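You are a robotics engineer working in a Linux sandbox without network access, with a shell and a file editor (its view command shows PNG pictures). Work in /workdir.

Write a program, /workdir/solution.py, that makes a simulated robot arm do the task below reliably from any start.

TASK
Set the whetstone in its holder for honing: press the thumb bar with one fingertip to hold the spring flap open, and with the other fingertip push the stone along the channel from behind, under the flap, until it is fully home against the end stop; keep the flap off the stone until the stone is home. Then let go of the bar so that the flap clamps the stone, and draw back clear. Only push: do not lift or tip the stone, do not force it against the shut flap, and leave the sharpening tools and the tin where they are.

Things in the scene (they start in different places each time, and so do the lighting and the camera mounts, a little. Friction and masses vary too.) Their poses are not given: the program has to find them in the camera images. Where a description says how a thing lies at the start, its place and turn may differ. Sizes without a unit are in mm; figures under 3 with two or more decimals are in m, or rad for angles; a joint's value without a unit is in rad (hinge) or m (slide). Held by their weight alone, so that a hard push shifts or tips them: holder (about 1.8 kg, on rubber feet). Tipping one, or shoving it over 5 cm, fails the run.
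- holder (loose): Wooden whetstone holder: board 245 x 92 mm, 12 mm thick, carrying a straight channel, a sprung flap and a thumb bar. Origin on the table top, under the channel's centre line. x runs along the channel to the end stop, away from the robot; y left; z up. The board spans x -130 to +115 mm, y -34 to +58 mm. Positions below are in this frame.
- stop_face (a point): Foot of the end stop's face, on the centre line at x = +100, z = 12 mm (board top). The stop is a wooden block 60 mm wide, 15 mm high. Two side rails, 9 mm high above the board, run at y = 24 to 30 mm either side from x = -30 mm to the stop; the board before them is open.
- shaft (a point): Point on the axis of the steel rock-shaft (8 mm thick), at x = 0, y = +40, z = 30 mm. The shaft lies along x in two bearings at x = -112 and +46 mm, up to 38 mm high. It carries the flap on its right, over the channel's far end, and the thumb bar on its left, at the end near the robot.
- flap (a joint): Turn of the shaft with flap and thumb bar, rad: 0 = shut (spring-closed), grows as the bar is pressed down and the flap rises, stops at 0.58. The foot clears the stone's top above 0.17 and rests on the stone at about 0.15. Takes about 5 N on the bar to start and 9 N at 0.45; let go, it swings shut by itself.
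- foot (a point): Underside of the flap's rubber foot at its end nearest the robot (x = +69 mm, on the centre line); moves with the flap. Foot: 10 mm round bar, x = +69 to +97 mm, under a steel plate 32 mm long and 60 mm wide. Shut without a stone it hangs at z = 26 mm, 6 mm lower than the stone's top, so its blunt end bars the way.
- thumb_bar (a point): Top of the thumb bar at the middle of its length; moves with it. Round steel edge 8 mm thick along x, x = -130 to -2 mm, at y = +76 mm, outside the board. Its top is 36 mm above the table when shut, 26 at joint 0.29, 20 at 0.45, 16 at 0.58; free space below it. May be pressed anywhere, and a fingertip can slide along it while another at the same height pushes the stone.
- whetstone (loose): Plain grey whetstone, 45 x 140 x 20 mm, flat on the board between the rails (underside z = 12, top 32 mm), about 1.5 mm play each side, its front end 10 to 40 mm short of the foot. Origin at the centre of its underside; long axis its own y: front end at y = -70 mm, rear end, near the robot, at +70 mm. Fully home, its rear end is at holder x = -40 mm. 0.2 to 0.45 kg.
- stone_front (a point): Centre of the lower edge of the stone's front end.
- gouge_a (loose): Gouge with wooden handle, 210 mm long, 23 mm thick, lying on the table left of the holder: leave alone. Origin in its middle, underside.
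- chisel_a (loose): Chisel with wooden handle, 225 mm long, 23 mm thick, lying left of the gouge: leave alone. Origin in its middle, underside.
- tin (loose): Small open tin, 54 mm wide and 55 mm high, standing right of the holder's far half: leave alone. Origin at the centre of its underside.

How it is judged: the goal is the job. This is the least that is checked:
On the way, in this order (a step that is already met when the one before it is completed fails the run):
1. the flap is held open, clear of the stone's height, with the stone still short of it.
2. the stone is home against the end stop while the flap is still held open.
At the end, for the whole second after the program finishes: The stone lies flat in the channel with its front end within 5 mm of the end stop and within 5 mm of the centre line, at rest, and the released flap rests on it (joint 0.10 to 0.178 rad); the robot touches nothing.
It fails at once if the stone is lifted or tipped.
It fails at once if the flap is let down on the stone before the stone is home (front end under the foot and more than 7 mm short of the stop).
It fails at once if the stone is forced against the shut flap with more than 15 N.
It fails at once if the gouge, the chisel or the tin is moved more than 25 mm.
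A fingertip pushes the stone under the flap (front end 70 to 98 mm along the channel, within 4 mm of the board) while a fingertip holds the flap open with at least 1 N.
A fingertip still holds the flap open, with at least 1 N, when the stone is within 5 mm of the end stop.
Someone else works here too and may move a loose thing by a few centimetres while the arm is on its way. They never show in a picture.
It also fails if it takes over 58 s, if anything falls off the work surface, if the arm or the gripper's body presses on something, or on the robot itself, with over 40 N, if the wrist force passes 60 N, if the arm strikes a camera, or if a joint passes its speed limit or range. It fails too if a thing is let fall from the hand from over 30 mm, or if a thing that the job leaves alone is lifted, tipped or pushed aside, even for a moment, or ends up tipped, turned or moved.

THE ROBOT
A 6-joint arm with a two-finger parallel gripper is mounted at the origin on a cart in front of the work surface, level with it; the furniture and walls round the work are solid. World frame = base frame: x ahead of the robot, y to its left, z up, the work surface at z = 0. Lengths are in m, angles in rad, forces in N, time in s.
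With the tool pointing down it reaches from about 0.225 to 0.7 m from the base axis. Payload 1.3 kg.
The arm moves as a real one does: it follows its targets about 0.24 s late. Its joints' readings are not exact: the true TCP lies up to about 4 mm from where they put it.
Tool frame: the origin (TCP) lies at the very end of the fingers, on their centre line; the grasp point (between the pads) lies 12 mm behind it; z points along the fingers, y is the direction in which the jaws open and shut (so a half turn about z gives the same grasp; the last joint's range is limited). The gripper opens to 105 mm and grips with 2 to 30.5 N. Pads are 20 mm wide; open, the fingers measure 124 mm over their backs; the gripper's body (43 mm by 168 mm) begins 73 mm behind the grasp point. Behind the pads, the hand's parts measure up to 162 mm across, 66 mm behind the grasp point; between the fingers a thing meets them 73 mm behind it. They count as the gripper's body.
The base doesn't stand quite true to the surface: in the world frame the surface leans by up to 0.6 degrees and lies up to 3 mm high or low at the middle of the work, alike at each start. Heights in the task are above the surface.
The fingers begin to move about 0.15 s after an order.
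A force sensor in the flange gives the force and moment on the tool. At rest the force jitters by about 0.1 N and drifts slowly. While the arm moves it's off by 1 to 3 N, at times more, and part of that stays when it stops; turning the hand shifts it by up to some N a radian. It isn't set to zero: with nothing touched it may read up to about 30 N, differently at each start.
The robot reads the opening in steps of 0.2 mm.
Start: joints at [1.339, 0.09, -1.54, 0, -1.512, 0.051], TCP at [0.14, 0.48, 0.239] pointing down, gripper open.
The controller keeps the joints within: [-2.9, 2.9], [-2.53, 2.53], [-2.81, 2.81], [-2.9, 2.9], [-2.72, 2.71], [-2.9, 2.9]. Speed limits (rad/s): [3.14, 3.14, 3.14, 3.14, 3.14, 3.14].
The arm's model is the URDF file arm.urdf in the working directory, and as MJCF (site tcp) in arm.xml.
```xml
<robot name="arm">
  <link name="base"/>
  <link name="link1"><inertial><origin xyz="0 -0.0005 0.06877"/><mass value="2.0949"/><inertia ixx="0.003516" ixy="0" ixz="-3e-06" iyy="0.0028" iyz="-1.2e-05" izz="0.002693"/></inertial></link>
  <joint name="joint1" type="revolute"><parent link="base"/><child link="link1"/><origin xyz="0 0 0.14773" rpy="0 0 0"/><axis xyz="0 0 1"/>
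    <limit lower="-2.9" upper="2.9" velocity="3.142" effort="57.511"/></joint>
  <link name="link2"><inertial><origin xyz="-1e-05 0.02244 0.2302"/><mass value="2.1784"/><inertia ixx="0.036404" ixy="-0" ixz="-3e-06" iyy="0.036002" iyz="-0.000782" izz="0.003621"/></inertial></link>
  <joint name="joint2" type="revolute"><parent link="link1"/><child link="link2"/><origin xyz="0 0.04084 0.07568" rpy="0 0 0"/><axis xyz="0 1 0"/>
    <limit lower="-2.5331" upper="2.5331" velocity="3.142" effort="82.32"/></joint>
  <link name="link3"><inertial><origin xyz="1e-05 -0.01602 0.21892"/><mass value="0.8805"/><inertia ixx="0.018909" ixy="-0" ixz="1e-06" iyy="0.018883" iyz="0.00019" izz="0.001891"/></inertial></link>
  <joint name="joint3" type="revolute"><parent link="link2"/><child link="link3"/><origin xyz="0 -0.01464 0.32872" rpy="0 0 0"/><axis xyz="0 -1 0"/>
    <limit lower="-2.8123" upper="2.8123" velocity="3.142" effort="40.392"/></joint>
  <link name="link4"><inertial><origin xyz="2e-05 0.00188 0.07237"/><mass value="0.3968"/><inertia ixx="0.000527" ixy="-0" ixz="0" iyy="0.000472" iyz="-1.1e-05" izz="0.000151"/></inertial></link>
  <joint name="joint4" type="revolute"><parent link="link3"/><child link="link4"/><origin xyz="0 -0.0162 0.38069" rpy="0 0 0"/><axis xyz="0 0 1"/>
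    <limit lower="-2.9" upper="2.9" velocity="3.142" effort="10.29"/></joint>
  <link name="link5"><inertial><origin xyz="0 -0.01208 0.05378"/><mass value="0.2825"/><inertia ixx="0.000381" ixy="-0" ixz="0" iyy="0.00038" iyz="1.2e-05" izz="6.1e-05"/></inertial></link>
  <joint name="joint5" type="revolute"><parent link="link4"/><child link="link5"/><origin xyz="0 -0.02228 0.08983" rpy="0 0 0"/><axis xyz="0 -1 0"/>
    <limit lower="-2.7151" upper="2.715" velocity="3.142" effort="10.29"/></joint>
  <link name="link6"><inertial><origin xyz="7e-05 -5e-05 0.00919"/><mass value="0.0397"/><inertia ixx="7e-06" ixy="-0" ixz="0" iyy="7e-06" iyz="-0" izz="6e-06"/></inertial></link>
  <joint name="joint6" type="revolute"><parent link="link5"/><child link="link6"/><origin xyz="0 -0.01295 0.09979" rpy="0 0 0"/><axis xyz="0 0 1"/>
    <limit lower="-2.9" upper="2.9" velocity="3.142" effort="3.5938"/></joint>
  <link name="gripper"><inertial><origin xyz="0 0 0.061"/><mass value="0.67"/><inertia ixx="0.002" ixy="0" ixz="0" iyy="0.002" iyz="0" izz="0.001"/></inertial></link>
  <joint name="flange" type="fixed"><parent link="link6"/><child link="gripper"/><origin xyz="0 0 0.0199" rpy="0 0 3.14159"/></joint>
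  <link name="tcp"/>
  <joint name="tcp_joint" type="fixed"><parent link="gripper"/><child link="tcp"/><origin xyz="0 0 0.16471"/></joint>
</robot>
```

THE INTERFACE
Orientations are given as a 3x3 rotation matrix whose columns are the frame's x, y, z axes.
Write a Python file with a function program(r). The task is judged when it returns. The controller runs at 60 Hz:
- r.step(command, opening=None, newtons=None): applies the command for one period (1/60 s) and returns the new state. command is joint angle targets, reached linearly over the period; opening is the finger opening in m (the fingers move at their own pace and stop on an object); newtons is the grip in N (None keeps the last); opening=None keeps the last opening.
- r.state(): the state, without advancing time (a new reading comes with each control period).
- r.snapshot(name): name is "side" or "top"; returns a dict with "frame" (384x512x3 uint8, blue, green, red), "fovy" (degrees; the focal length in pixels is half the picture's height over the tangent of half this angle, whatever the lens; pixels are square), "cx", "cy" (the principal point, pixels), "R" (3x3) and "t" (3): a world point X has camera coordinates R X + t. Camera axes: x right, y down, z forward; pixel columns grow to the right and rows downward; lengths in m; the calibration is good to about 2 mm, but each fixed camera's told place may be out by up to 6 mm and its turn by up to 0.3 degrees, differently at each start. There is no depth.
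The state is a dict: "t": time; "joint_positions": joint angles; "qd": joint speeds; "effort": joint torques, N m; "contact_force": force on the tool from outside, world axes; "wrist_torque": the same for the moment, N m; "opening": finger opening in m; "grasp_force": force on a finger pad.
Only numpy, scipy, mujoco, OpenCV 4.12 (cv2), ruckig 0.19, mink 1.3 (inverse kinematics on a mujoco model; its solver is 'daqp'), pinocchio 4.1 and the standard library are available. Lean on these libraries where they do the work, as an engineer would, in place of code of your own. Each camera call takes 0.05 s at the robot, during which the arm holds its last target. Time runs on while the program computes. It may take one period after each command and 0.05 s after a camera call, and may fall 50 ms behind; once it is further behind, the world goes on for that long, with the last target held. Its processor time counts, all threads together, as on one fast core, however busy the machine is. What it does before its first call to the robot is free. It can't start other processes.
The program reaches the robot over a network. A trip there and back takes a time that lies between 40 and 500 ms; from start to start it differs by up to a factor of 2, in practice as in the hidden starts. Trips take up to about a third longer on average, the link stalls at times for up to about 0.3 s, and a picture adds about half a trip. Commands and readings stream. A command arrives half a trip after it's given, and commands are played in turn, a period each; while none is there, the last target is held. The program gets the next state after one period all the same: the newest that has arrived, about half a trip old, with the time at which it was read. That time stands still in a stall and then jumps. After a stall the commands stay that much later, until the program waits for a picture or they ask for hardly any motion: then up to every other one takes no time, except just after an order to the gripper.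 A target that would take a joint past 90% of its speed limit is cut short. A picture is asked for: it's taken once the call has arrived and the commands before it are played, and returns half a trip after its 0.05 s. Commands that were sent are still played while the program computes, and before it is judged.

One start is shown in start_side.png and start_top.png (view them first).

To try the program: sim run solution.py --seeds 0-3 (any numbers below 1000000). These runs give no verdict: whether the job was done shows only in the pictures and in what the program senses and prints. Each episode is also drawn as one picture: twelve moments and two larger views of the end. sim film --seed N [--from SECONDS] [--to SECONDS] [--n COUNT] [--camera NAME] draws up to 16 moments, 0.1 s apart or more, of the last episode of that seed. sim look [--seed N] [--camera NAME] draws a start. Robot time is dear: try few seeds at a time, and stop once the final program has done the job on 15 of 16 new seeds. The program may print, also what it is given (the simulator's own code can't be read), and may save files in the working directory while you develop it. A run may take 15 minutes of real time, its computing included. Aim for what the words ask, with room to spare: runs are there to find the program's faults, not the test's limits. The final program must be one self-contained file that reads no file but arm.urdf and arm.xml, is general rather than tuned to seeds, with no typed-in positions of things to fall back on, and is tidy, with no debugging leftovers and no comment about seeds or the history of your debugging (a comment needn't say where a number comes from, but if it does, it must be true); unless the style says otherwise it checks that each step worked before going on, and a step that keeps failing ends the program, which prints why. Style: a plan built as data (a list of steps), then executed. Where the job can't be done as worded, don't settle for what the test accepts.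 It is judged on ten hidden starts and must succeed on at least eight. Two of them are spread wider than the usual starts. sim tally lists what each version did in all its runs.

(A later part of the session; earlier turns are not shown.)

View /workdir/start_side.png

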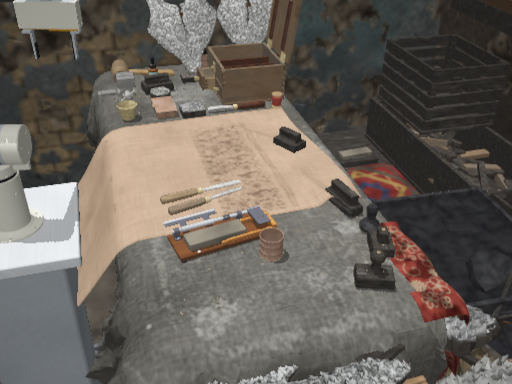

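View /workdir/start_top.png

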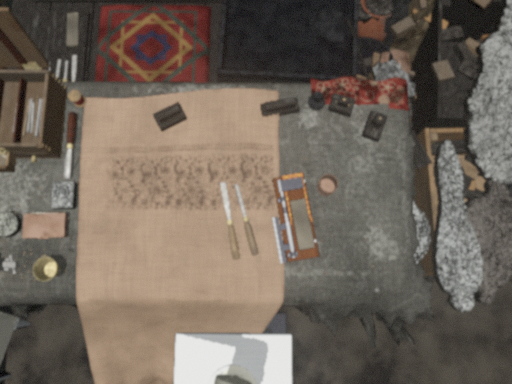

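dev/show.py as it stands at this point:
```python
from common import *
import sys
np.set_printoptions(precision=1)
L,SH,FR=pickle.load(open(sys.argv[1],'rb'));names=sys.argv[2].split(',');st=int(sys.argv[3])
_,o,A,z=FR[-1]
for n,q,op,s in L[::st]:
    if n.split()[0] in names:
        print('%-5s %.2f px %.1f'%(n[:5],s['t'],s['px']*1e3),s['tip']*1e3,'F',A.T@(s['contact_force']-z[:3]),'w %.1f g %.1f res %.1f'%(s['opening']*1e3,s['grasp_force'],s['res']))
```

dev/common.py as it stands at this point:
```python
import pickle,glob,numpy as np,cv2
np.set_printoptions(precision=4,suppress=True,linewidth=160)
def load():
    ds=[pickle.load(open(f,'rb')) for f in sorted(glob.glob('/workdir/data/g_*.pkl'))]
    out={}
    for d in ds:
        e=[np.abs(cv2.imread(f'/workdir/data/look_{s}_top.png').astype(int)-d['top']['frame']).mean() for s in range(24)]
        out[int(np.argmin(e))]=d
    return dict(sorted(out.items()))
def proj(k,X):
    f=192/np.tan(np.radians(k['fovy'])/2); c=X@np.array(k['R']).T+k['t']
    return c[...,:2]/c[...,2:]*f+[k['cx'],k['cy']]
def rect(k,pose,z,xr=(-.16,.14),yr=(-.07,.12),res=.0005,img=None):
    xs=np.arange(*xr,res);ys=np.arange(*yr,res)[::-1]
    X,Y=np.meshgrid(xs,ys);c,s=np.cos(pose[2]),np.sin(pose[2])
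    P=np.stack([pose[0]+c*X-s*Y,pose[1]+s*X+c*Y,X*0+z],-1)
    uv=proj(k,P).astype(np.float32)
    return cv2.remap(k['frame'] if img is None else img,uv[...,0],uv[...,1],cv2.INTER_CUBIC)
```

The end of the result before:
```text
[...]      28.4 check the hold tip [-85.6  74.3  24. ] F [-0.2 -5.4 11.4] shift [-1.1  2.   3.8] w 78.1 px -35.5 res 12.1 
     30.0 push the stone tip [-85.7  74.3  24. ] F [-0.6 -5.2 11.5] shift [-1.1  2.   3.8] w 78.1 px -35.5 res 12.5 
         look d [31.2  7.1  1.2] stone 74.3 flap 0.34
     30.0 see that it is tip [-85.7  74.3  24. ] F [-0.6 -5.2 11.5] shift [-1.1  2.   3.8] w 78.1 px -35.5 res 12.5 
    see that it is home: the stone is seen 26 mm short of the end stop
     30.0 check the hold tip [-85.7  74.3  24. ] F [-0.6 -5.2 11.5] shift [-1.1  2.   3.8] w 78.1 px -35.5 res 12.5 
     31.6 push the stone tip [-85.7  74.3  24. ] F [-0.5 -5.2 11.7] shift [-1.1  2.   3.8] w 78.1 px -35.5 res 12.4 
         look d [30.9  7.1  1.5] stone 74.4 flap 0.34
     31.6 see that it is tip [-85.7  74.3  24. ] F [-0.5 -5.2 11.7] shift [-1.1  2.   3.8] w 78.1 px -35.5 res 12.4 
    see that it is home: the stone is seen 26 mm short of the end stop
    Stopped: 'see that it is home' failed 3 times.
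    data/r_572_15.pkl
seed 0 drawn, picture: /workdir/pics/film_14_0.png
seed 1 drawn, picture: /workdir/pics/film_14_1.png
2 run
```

```bash
cd /workdir/dev; python3 show.py ../data/r_548_114.pkl push 10|head -50; echo; python3 show.py ../data/r_572_15.pkl push 10|head -50;python3 - <<'E'
from common import *
ims=[]
for f in('548_114','572_15'):
  L,SH,FR=pickle.load(open(f'../data/r_{f}.pkl','rb'))
  S=[s for s in SH if s[1]=='side'];c=proj(S[0][2],FR[0][1]).astype(int)
  ims.append(cv2.hconcat([cv2.resize(s[2]['frame'][c[1]-60:c[1]+25,c[0]-65:c[0]+65],None,fx=6,fy=6,interpolation=cv2.INTER_CUBIC) for s in (S[2],S[-1])]))
cv2.imwrite('/tmp/z.png',cv2.vconcat(ims))
E
```

View /tmp/z.png

```text
push  21.68 px -98.8 [-79.1  74.6  24.4] F [-5.1 -1.7  8.5] w 67.2 g 4.1 res 0.1
push  21.82 px -97.6 [-79.1  74.6  24.4] F [-5.1 -1.4  8.8] w 67.2 g 4.2 res 0.1
push  21.99 px -94.4 [-79.1  74.6  24.3] F [-4.9 -1.6  8.8] w 67.2 g 4.2 res 0.1
push  22.15 px -91.1 [-79.1  74.6  24.1] F [-4.3 -1.1  8.6] w 67.2 g 4.2 res 0.3
push  22.15 px -87.7 [-79.1  74.6  24.1] F [-4.3 -1.1  8.6] w 67.2 g 4.2 res 0.3
push  22.50 px -84.4 [-79.1  74.5  23.6] F [-1.5  0.   8.8] w 66.0 g 4.2 res 0.6
push  22.68 px -81.1 [-79.   74.5  23.6] F [-1.3 -0.5  8.3] w 65.7 g 4.1 res 0.9
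push  22.84 px -77.7 [-78.8  74.6  23.6] F [-1.2  0.9  8.5] w 65.2 g 4.1 res 0.9
push  23.01 px -74.4 [-78.7  74.6  23.6] F [-2.1  1.1  8.7] w 64.7 g 4.1 res 1.1
push  23.18 px -71.1 [-78.6  74.6  23.6] F [-1.8  1.7  7.8] w 64.5 g 4.3 res 1.6
push  23.34 px -67.7 [-78.5  74.6  23.6] F [-0.5  2.3  7.7] w 64.2 g 4.3 res 1.5
push  23.48 px -64.4 [-78.5  74.7  23.7] F [-0.5  2.2  7.6] w 64.5 g 4.2 res 1.3
push  23.65 px -61.1 [-78.4  74.6  23.7] F [-0.8  2.4  7.5] w 64.7 g 4.2 res 1.1
push  23.81 px -57.7 [-78.4  74.7  23.7] F [-0.3  3.8  7.5] w 65.0 g 4.2 res 1.1
push  24.00 px -54.4 [-78.4  74.7  23.8] F [-0.8  3.8  7.4] w 65.5 g 4.2 res 1.0
push  24.06 px -51.2 [-78.4  74.7  23.8] F [-0.6  4.2  6.9] w 65.7 g 4.2 res 1.3
push  24.34 px -50.0 [-78.4  74.8  23.8] F [-0.4  4.4  7.9] w 67.0 g 4.2 res 1.1
push  24.50 px -49.8 [-78.4  74.7  23.8] F [-0.8  5.   7.3] w 67.7 g 4.2 res 1.3
push  24.68 px -49.1 [-78.4  74.8  23.9] F [-0.7  6.   7.8] w 68.7 g 4.2 res 1.1
push  24.81 px -48.5 [-78.4  74.7  23.9] F [-1.4  6.1  7.5] w 69.4 g 4.2 res 1.3
push  24.98 px -47.8 [-78.4  74.7  23.9] F [-0.8  6.4  7.6] w 69.4 g 4.1 res 1.2
push  25.17 px -47.1 [-78.4  74.7  23.9] F [-0.8  6.7  7.1] w 69.7 g 4.1 res 1.2
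push  25.34 px -46.5 [-78.4  74.7  23.9] F [-1.1  6.9  7.4] w 69.9 g 4.1 res 1.2
push  25.48 px -45.8 [-78.4  74.7  23.9] F [-0.7  7.1  7.2] w 70.2 g 4.1 res 1.1
push  25.67 px -45.1 [-78.4  74.7  23.9] F [-0.7  6.9  7.6] w 70.4 g 4.1 res 1.2
push  25.78 px -44.5 [-78.4  74.7  23.9] F [-0.8  7.4  7.7] w 70.7 g 4.1 res 1.1
push  26.00 px -43.8 [-78.4  74.7  23.9] F [-0.8  7.2  7.6] w 70.9 g 4.1 res 1.2
push  26.16 px -43.1 [-78.4  74.7  23.9] F [-0.7  6.8  7.1] w 71.2 g 4.1 res 1.0
push  26.32 px -42.5 [-78.4  74.7  23.9] F [-1.   7.   7.2] w 71.4 g 4.1 res 1.0
push  26.51 px -41.8 [-78.4  74.6  24. ] F [-1.   7.2  7.4] w 71.7 g 4.1 res 1.0
push  26.67 px -41.1 [-78.4  74.6  24. ] F [-1.   7.4  7.2] w 71.9 g 4.1 res 1.0
push  26.84 px -40.5 [-78.4  74.6  24. ] F [-1.3  7.2  7.5] w 72.2 g 4.1 res 1.0
push  26.92 px -39.8 [-78.4  74.6  24. ] F [-1.   7.4  7.2] w 72.4 g 4.1 res 1.1
push  27.18 px -39.1 [-78.4  74.6  24. ] F [-1.   7.7  7.3] w 72.9 g 4.1 res 0.9
push  27.32 px -38.5 [-78.4  74.5  24. ] F [-0.7  8.2  7.5] w 73.2 g 4.1 res 0.8
push  27.51 px -37.8 [-78.4  74.6  24. ] F [-0.8  8.4  7.7] w 73.4 g 4.1 res 0.8
push  27.68 px -37.1 [-78.4  74.6  24. ] F [-1.4  8.1  7.2] w 73.7 g 4.1 res 0.8
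push  27.81 px -36.5 [-78.4  74.5  24. ] F [-1.1  8.   7.6] w 73.9 g 4.1 res 0.8
push  28.01 px -35.8 [-78.4  74.5  24. ] F [-1.3  7.5  7.4] w 74.2 g 4.1 res 0.9
push  28.15 px -35.1 [-78.4  74.5  24. ] F [-1.   8.   6.8] w 74.4 g 4.1 res 0.7
push  28.33 px -34.5 [-78.5  74.5  24. ] F [-2.2  8.6  7.9] w 74.9 g 6.5 res 4.1
push  28.42 px -34.4 [-78.7  74.5  23.9] F [-3.1  8.8  8.8] w 74.9 g 7.6 res 6.5
push  28.62 px -34.4 [-78.7  74.5  23.9] F [-4.7  9.2  9.7] w 75.4 g 9.5 res 6.5
push  28.83 px -34.4 [-79.8  74.5  23.9] F [-6.9  9.3 11.6] w 75.6 g 10.6 res 12.4
push  29.93 px -34.4 [-80.1  74.5  23.9] F [-8.   9.3 12.7] w 75.9 g 11.3 res 14.0
push  30.12 px -34.4 [-80.3  74.4  23.9] F [-8.   9.4 12.6] w 75.9 g 11.3 res 14.5
push  30.15 px -34.4 [-80.3  74.4  23.9] F [-8.2  9.  12.9] w 75.9 g 11.3 res 14.6
push  30.43 px -34.4 [-80.3  74.4  23.9] F [-8.1  9.  12.9] w 75.9 g 11.3 res 14.6
push  31.43 px -34.4 [-80.3  74.4  23.9] F [-8.1  9.2 12.6] w 75.9 g 11.3 res 14.5
push  31.57 px -34.4 [-80.3  74.4  23.9] F [-8.3  8.9 12.9] w 75.9 g 11.3 res 14.6

push  20.81 px -110.0 [-84.1  74.4  24.6] F [-4.3  0.1  8.7] w 69.2 g 4.0 res 0.1
push  20.98 px -109.0 [-84.1  74.4  24.6] F [-4.1  0.2  8.4] w 69.2 g 4.0 res 0.1
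push  21.14 px -106.0 [-84.1  74.4  24.5] F [-4.2  0.   8.5] w 69.2 g 4.0 res 0.1
push  21.31 px -102.6 [-84.2  74.3  24.2] F [-1.5 -0.2  8.9] w 68.7 g 4.1 res 0.0
push  21.48 px -99.3 [-84.2  74.2  23.9] F [-0.   1.6  8.4] w 67.7 g 4.0 res 0.6
push  21.64 px -96.0 [-84.2  74.   23.8] F [0.1 1.5 8.4] w 66.7 g 4.0 res 0.7
push  21.81 px -92.6 [-84.2  73.8  23.7] F [-0.2  0.9  8.5] w 66.0 g 4.0 res 0.4
push  21.98 px -89.3 [-84.2  73.7  23.6] F [-1.   0.3  7.7] w 65.5 g 4.5 res 2.0
push  22.14 px -86.0 [-84.2  73.5  23.6] F [0.1 0.3 7.6] w 65.0 g 4.5 res 1.5
push  22.30 px -82.6 [-84.2  73.3  23.6] F [ 0.3 -0.3  8. ] w 64.5 g 4.5 res 1.2
push  22.47 px -79.3 [-84.2  73.3  23.6] F [ 0.3 -0.7  7.9] w 64.5 g 4.4 res 1.3
push  22.64 px -76.0 [-84.3  73.1  23.6] F [ 0.4 -1.4  7.7] w 64.5 g 4.4 res 1.1
push  22.80 px -72.6 [-84.3  73.1  23.6] F [ 0.9 -1.4  7.2] w 64.5 g 4.4 res 1.1
push  22.98 px -69.3 [-84.3  73.   23.6] F [ 1.4 -2.6  7. ] w 64.7 g 4.4 res 0.9
push  23.14 px -66.0 [-84.3  73.1  23.6] F [ 1.6 -2.9  7.1] w 65.2 g 4.4 res 1.0
push  23.30 px -62.6 [-84.3  73.1  23.7] F [ 1.9 -3.1  7.4] w 65.7 g 4.5 res 1.0
push  23.48 px -59.3 [-84.3  73.2  23.7] F [ 2.1 -3.9  7. ] w 66.5 g 4.5 res 0.9
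push  23.64 px -56.0 [-84.3  73.2  23.8] F [ 1.9 -4.1  7.1] w 67.5 g 4.5 res 0.9
push  23.79 px -52.6 [-84.3  73.3  23.8] F [ 2.5 -4.6  7.4] w 68.2 g 4.5 res 0.9
push  23.98 px -50.3 [-84.3  73.3  23.9] F [ 3.2 -4.5  7.2] w 69.4 g 4.5 res 0.7
push  24.14 px -50.0 [-84.3  73.4  23.9] F [ 2.8 -4.3  7.2] w 70.4 g 4.5 res 0.6
push  24.31 px -49.5 [-84.3  73.5  23.9] F [ 3.2 -5.3  7.3] w 71.4 g 4.5 res 0.3
push  24.48 px -48.8 [-84.3  73.5  23.9] F [ 3.2 -5.2  7. ] w 71.7 g 4.5 res 0.3
push  24.63 px -48.1 [-84.3  73.4  23.9] F [ 3.5 -5.1  7.2] w 71.7 g 4.6 res 0.4
push  24.79 px -47.5 [-84.3  73.4  23.9] F [ 3.5 -5.2  7.2] w 71.9 g 4.6 res 0.2
push  24.98 px -46.8 [-84.3  73.5  24. ] F [ 3.4 -5.6  6.8] w 72.4 g 4.6 res 0.3
push  25.14 px -46.1 [-84.3  73.6  24. ] F [ 3.8 -5.7  7.5] w 72.7 g 4.6 res 0.2
push  25.31 px -45.5 [-84.3  73.6  24. ] F [ 3.8 -6.   7.4] w 72.9 g 4.6 res 0.2
push  25.48 px -44.8 [-84.3  73.6  24. ] F [ 3.7 -5.6  7.3] w 73.2 g 4.6 res 0.3
push  25.63 px -44.1 [-84.3  73.6  24. ] F [ 3.5 -6.2  7.5] w 73.4 g 4.6 res 0.2
push  25.81 px -43.5 [-84.3  73.6  24. ] F [ 3.5 -5.6  7.4] w 73.7 g 4.6 res 0.2
push  25.98 px -42.8 [-84.3  73.7  24. ] F [ 3.8 -6.1  6.9] w 73.9 g 4.6 res 0.1
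push  26.14 px -42.1 [-84.3  73.8  24. ] F [ 3.6 -6.8  7. ] w 74.4 g 4.7 res 0.2
push  26.31 px -41.5 [-84.3  73.8  24. ] F [ 3.8 -6.6  7.2] w 74.6 g 4.7 res 0.1
push  26.48 px -40.8 [-84.3  73.8  24. ] F [ 3.8 -6.2  7.3] w 74.9 g 4.7 res 0.4
push  26.64 px -40.1 [-84.3  73.8  24. ] F [ 3.8 -6.7  7.5] w 75.1 g 4.7 res 0.4
push  26.80 px -39.5 [-84.3  73.9  24.1] F [ 3.4 -6.9  7.7] w 75.6 g 4.7 res 0.3
push  26.98 px -38.8 [-84.3  73.9  24.1] F [ 3.7 -6.6  7.4] w 75.9 g 4.7 res 0.3
push  27.14 px -38.1 [-84.3  74.   24. ] F [ 3.6 -6.6  7.4] w 76.1 g 4.7 res 0.3
push  27.31 px -37.5 [-84.3  74.   24. ] F [ 3.8 -7.   7.1] w 76.4 g 4.7 res 0.3
push  27.46 px -36.8 [-84.3  74.   24.1] F [ 3.6 -6.9  7.3] w 76.6 g 4.7 res 0.2
push  27.63 px -36.1 [-84.3  74.   24. ] F [ 3.7 -6.4  7.7] w 76.9 g 5.2 res 0.6
push  27.81 px -35.5 [-84.5  74.2  24. ] F [ 2.8 -6.   8.6] w 77.4 g 7.2 res 4.2
push  27.98 px -35.5 [-84.8  74.2  24. ] F [ 1.8 -5.6  9.4] w 77.6 g 9.1 res 7.6
push  28.13 px -35.5 [-85.2  74.3  24. ] F [ 0.7 -5.4 10.7] w 77.9 g 10.1 res 10.1
push  28.31 px -35.5 [-85.5  74.3  24. ] F [-0.5 -5.1 11.4] w 78.1 g 10.3 res 11.9
push  29.48 px -35.5 [-85.7  74.3  24. ] F [-0.8 -5.  11.4] w 78.1 g 10.5 res 12.5
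push  29.62 px -35.5 [-85.7  74.3  24. ] F [-0.6 -5.2 11.4] w 78.1 g 10.5 res 12.5
push  29.80 px -35.5 [-85.7  74.3  24. ] F [-0.6 -5.3 11.6] w 78.1 g 10.5 res 12.5
push  29.98 px -35.5 [-85.7  74.3  24. ] F [-0.7 -5.1 11.5] w 78.1 g 10.5 res 12.6
```

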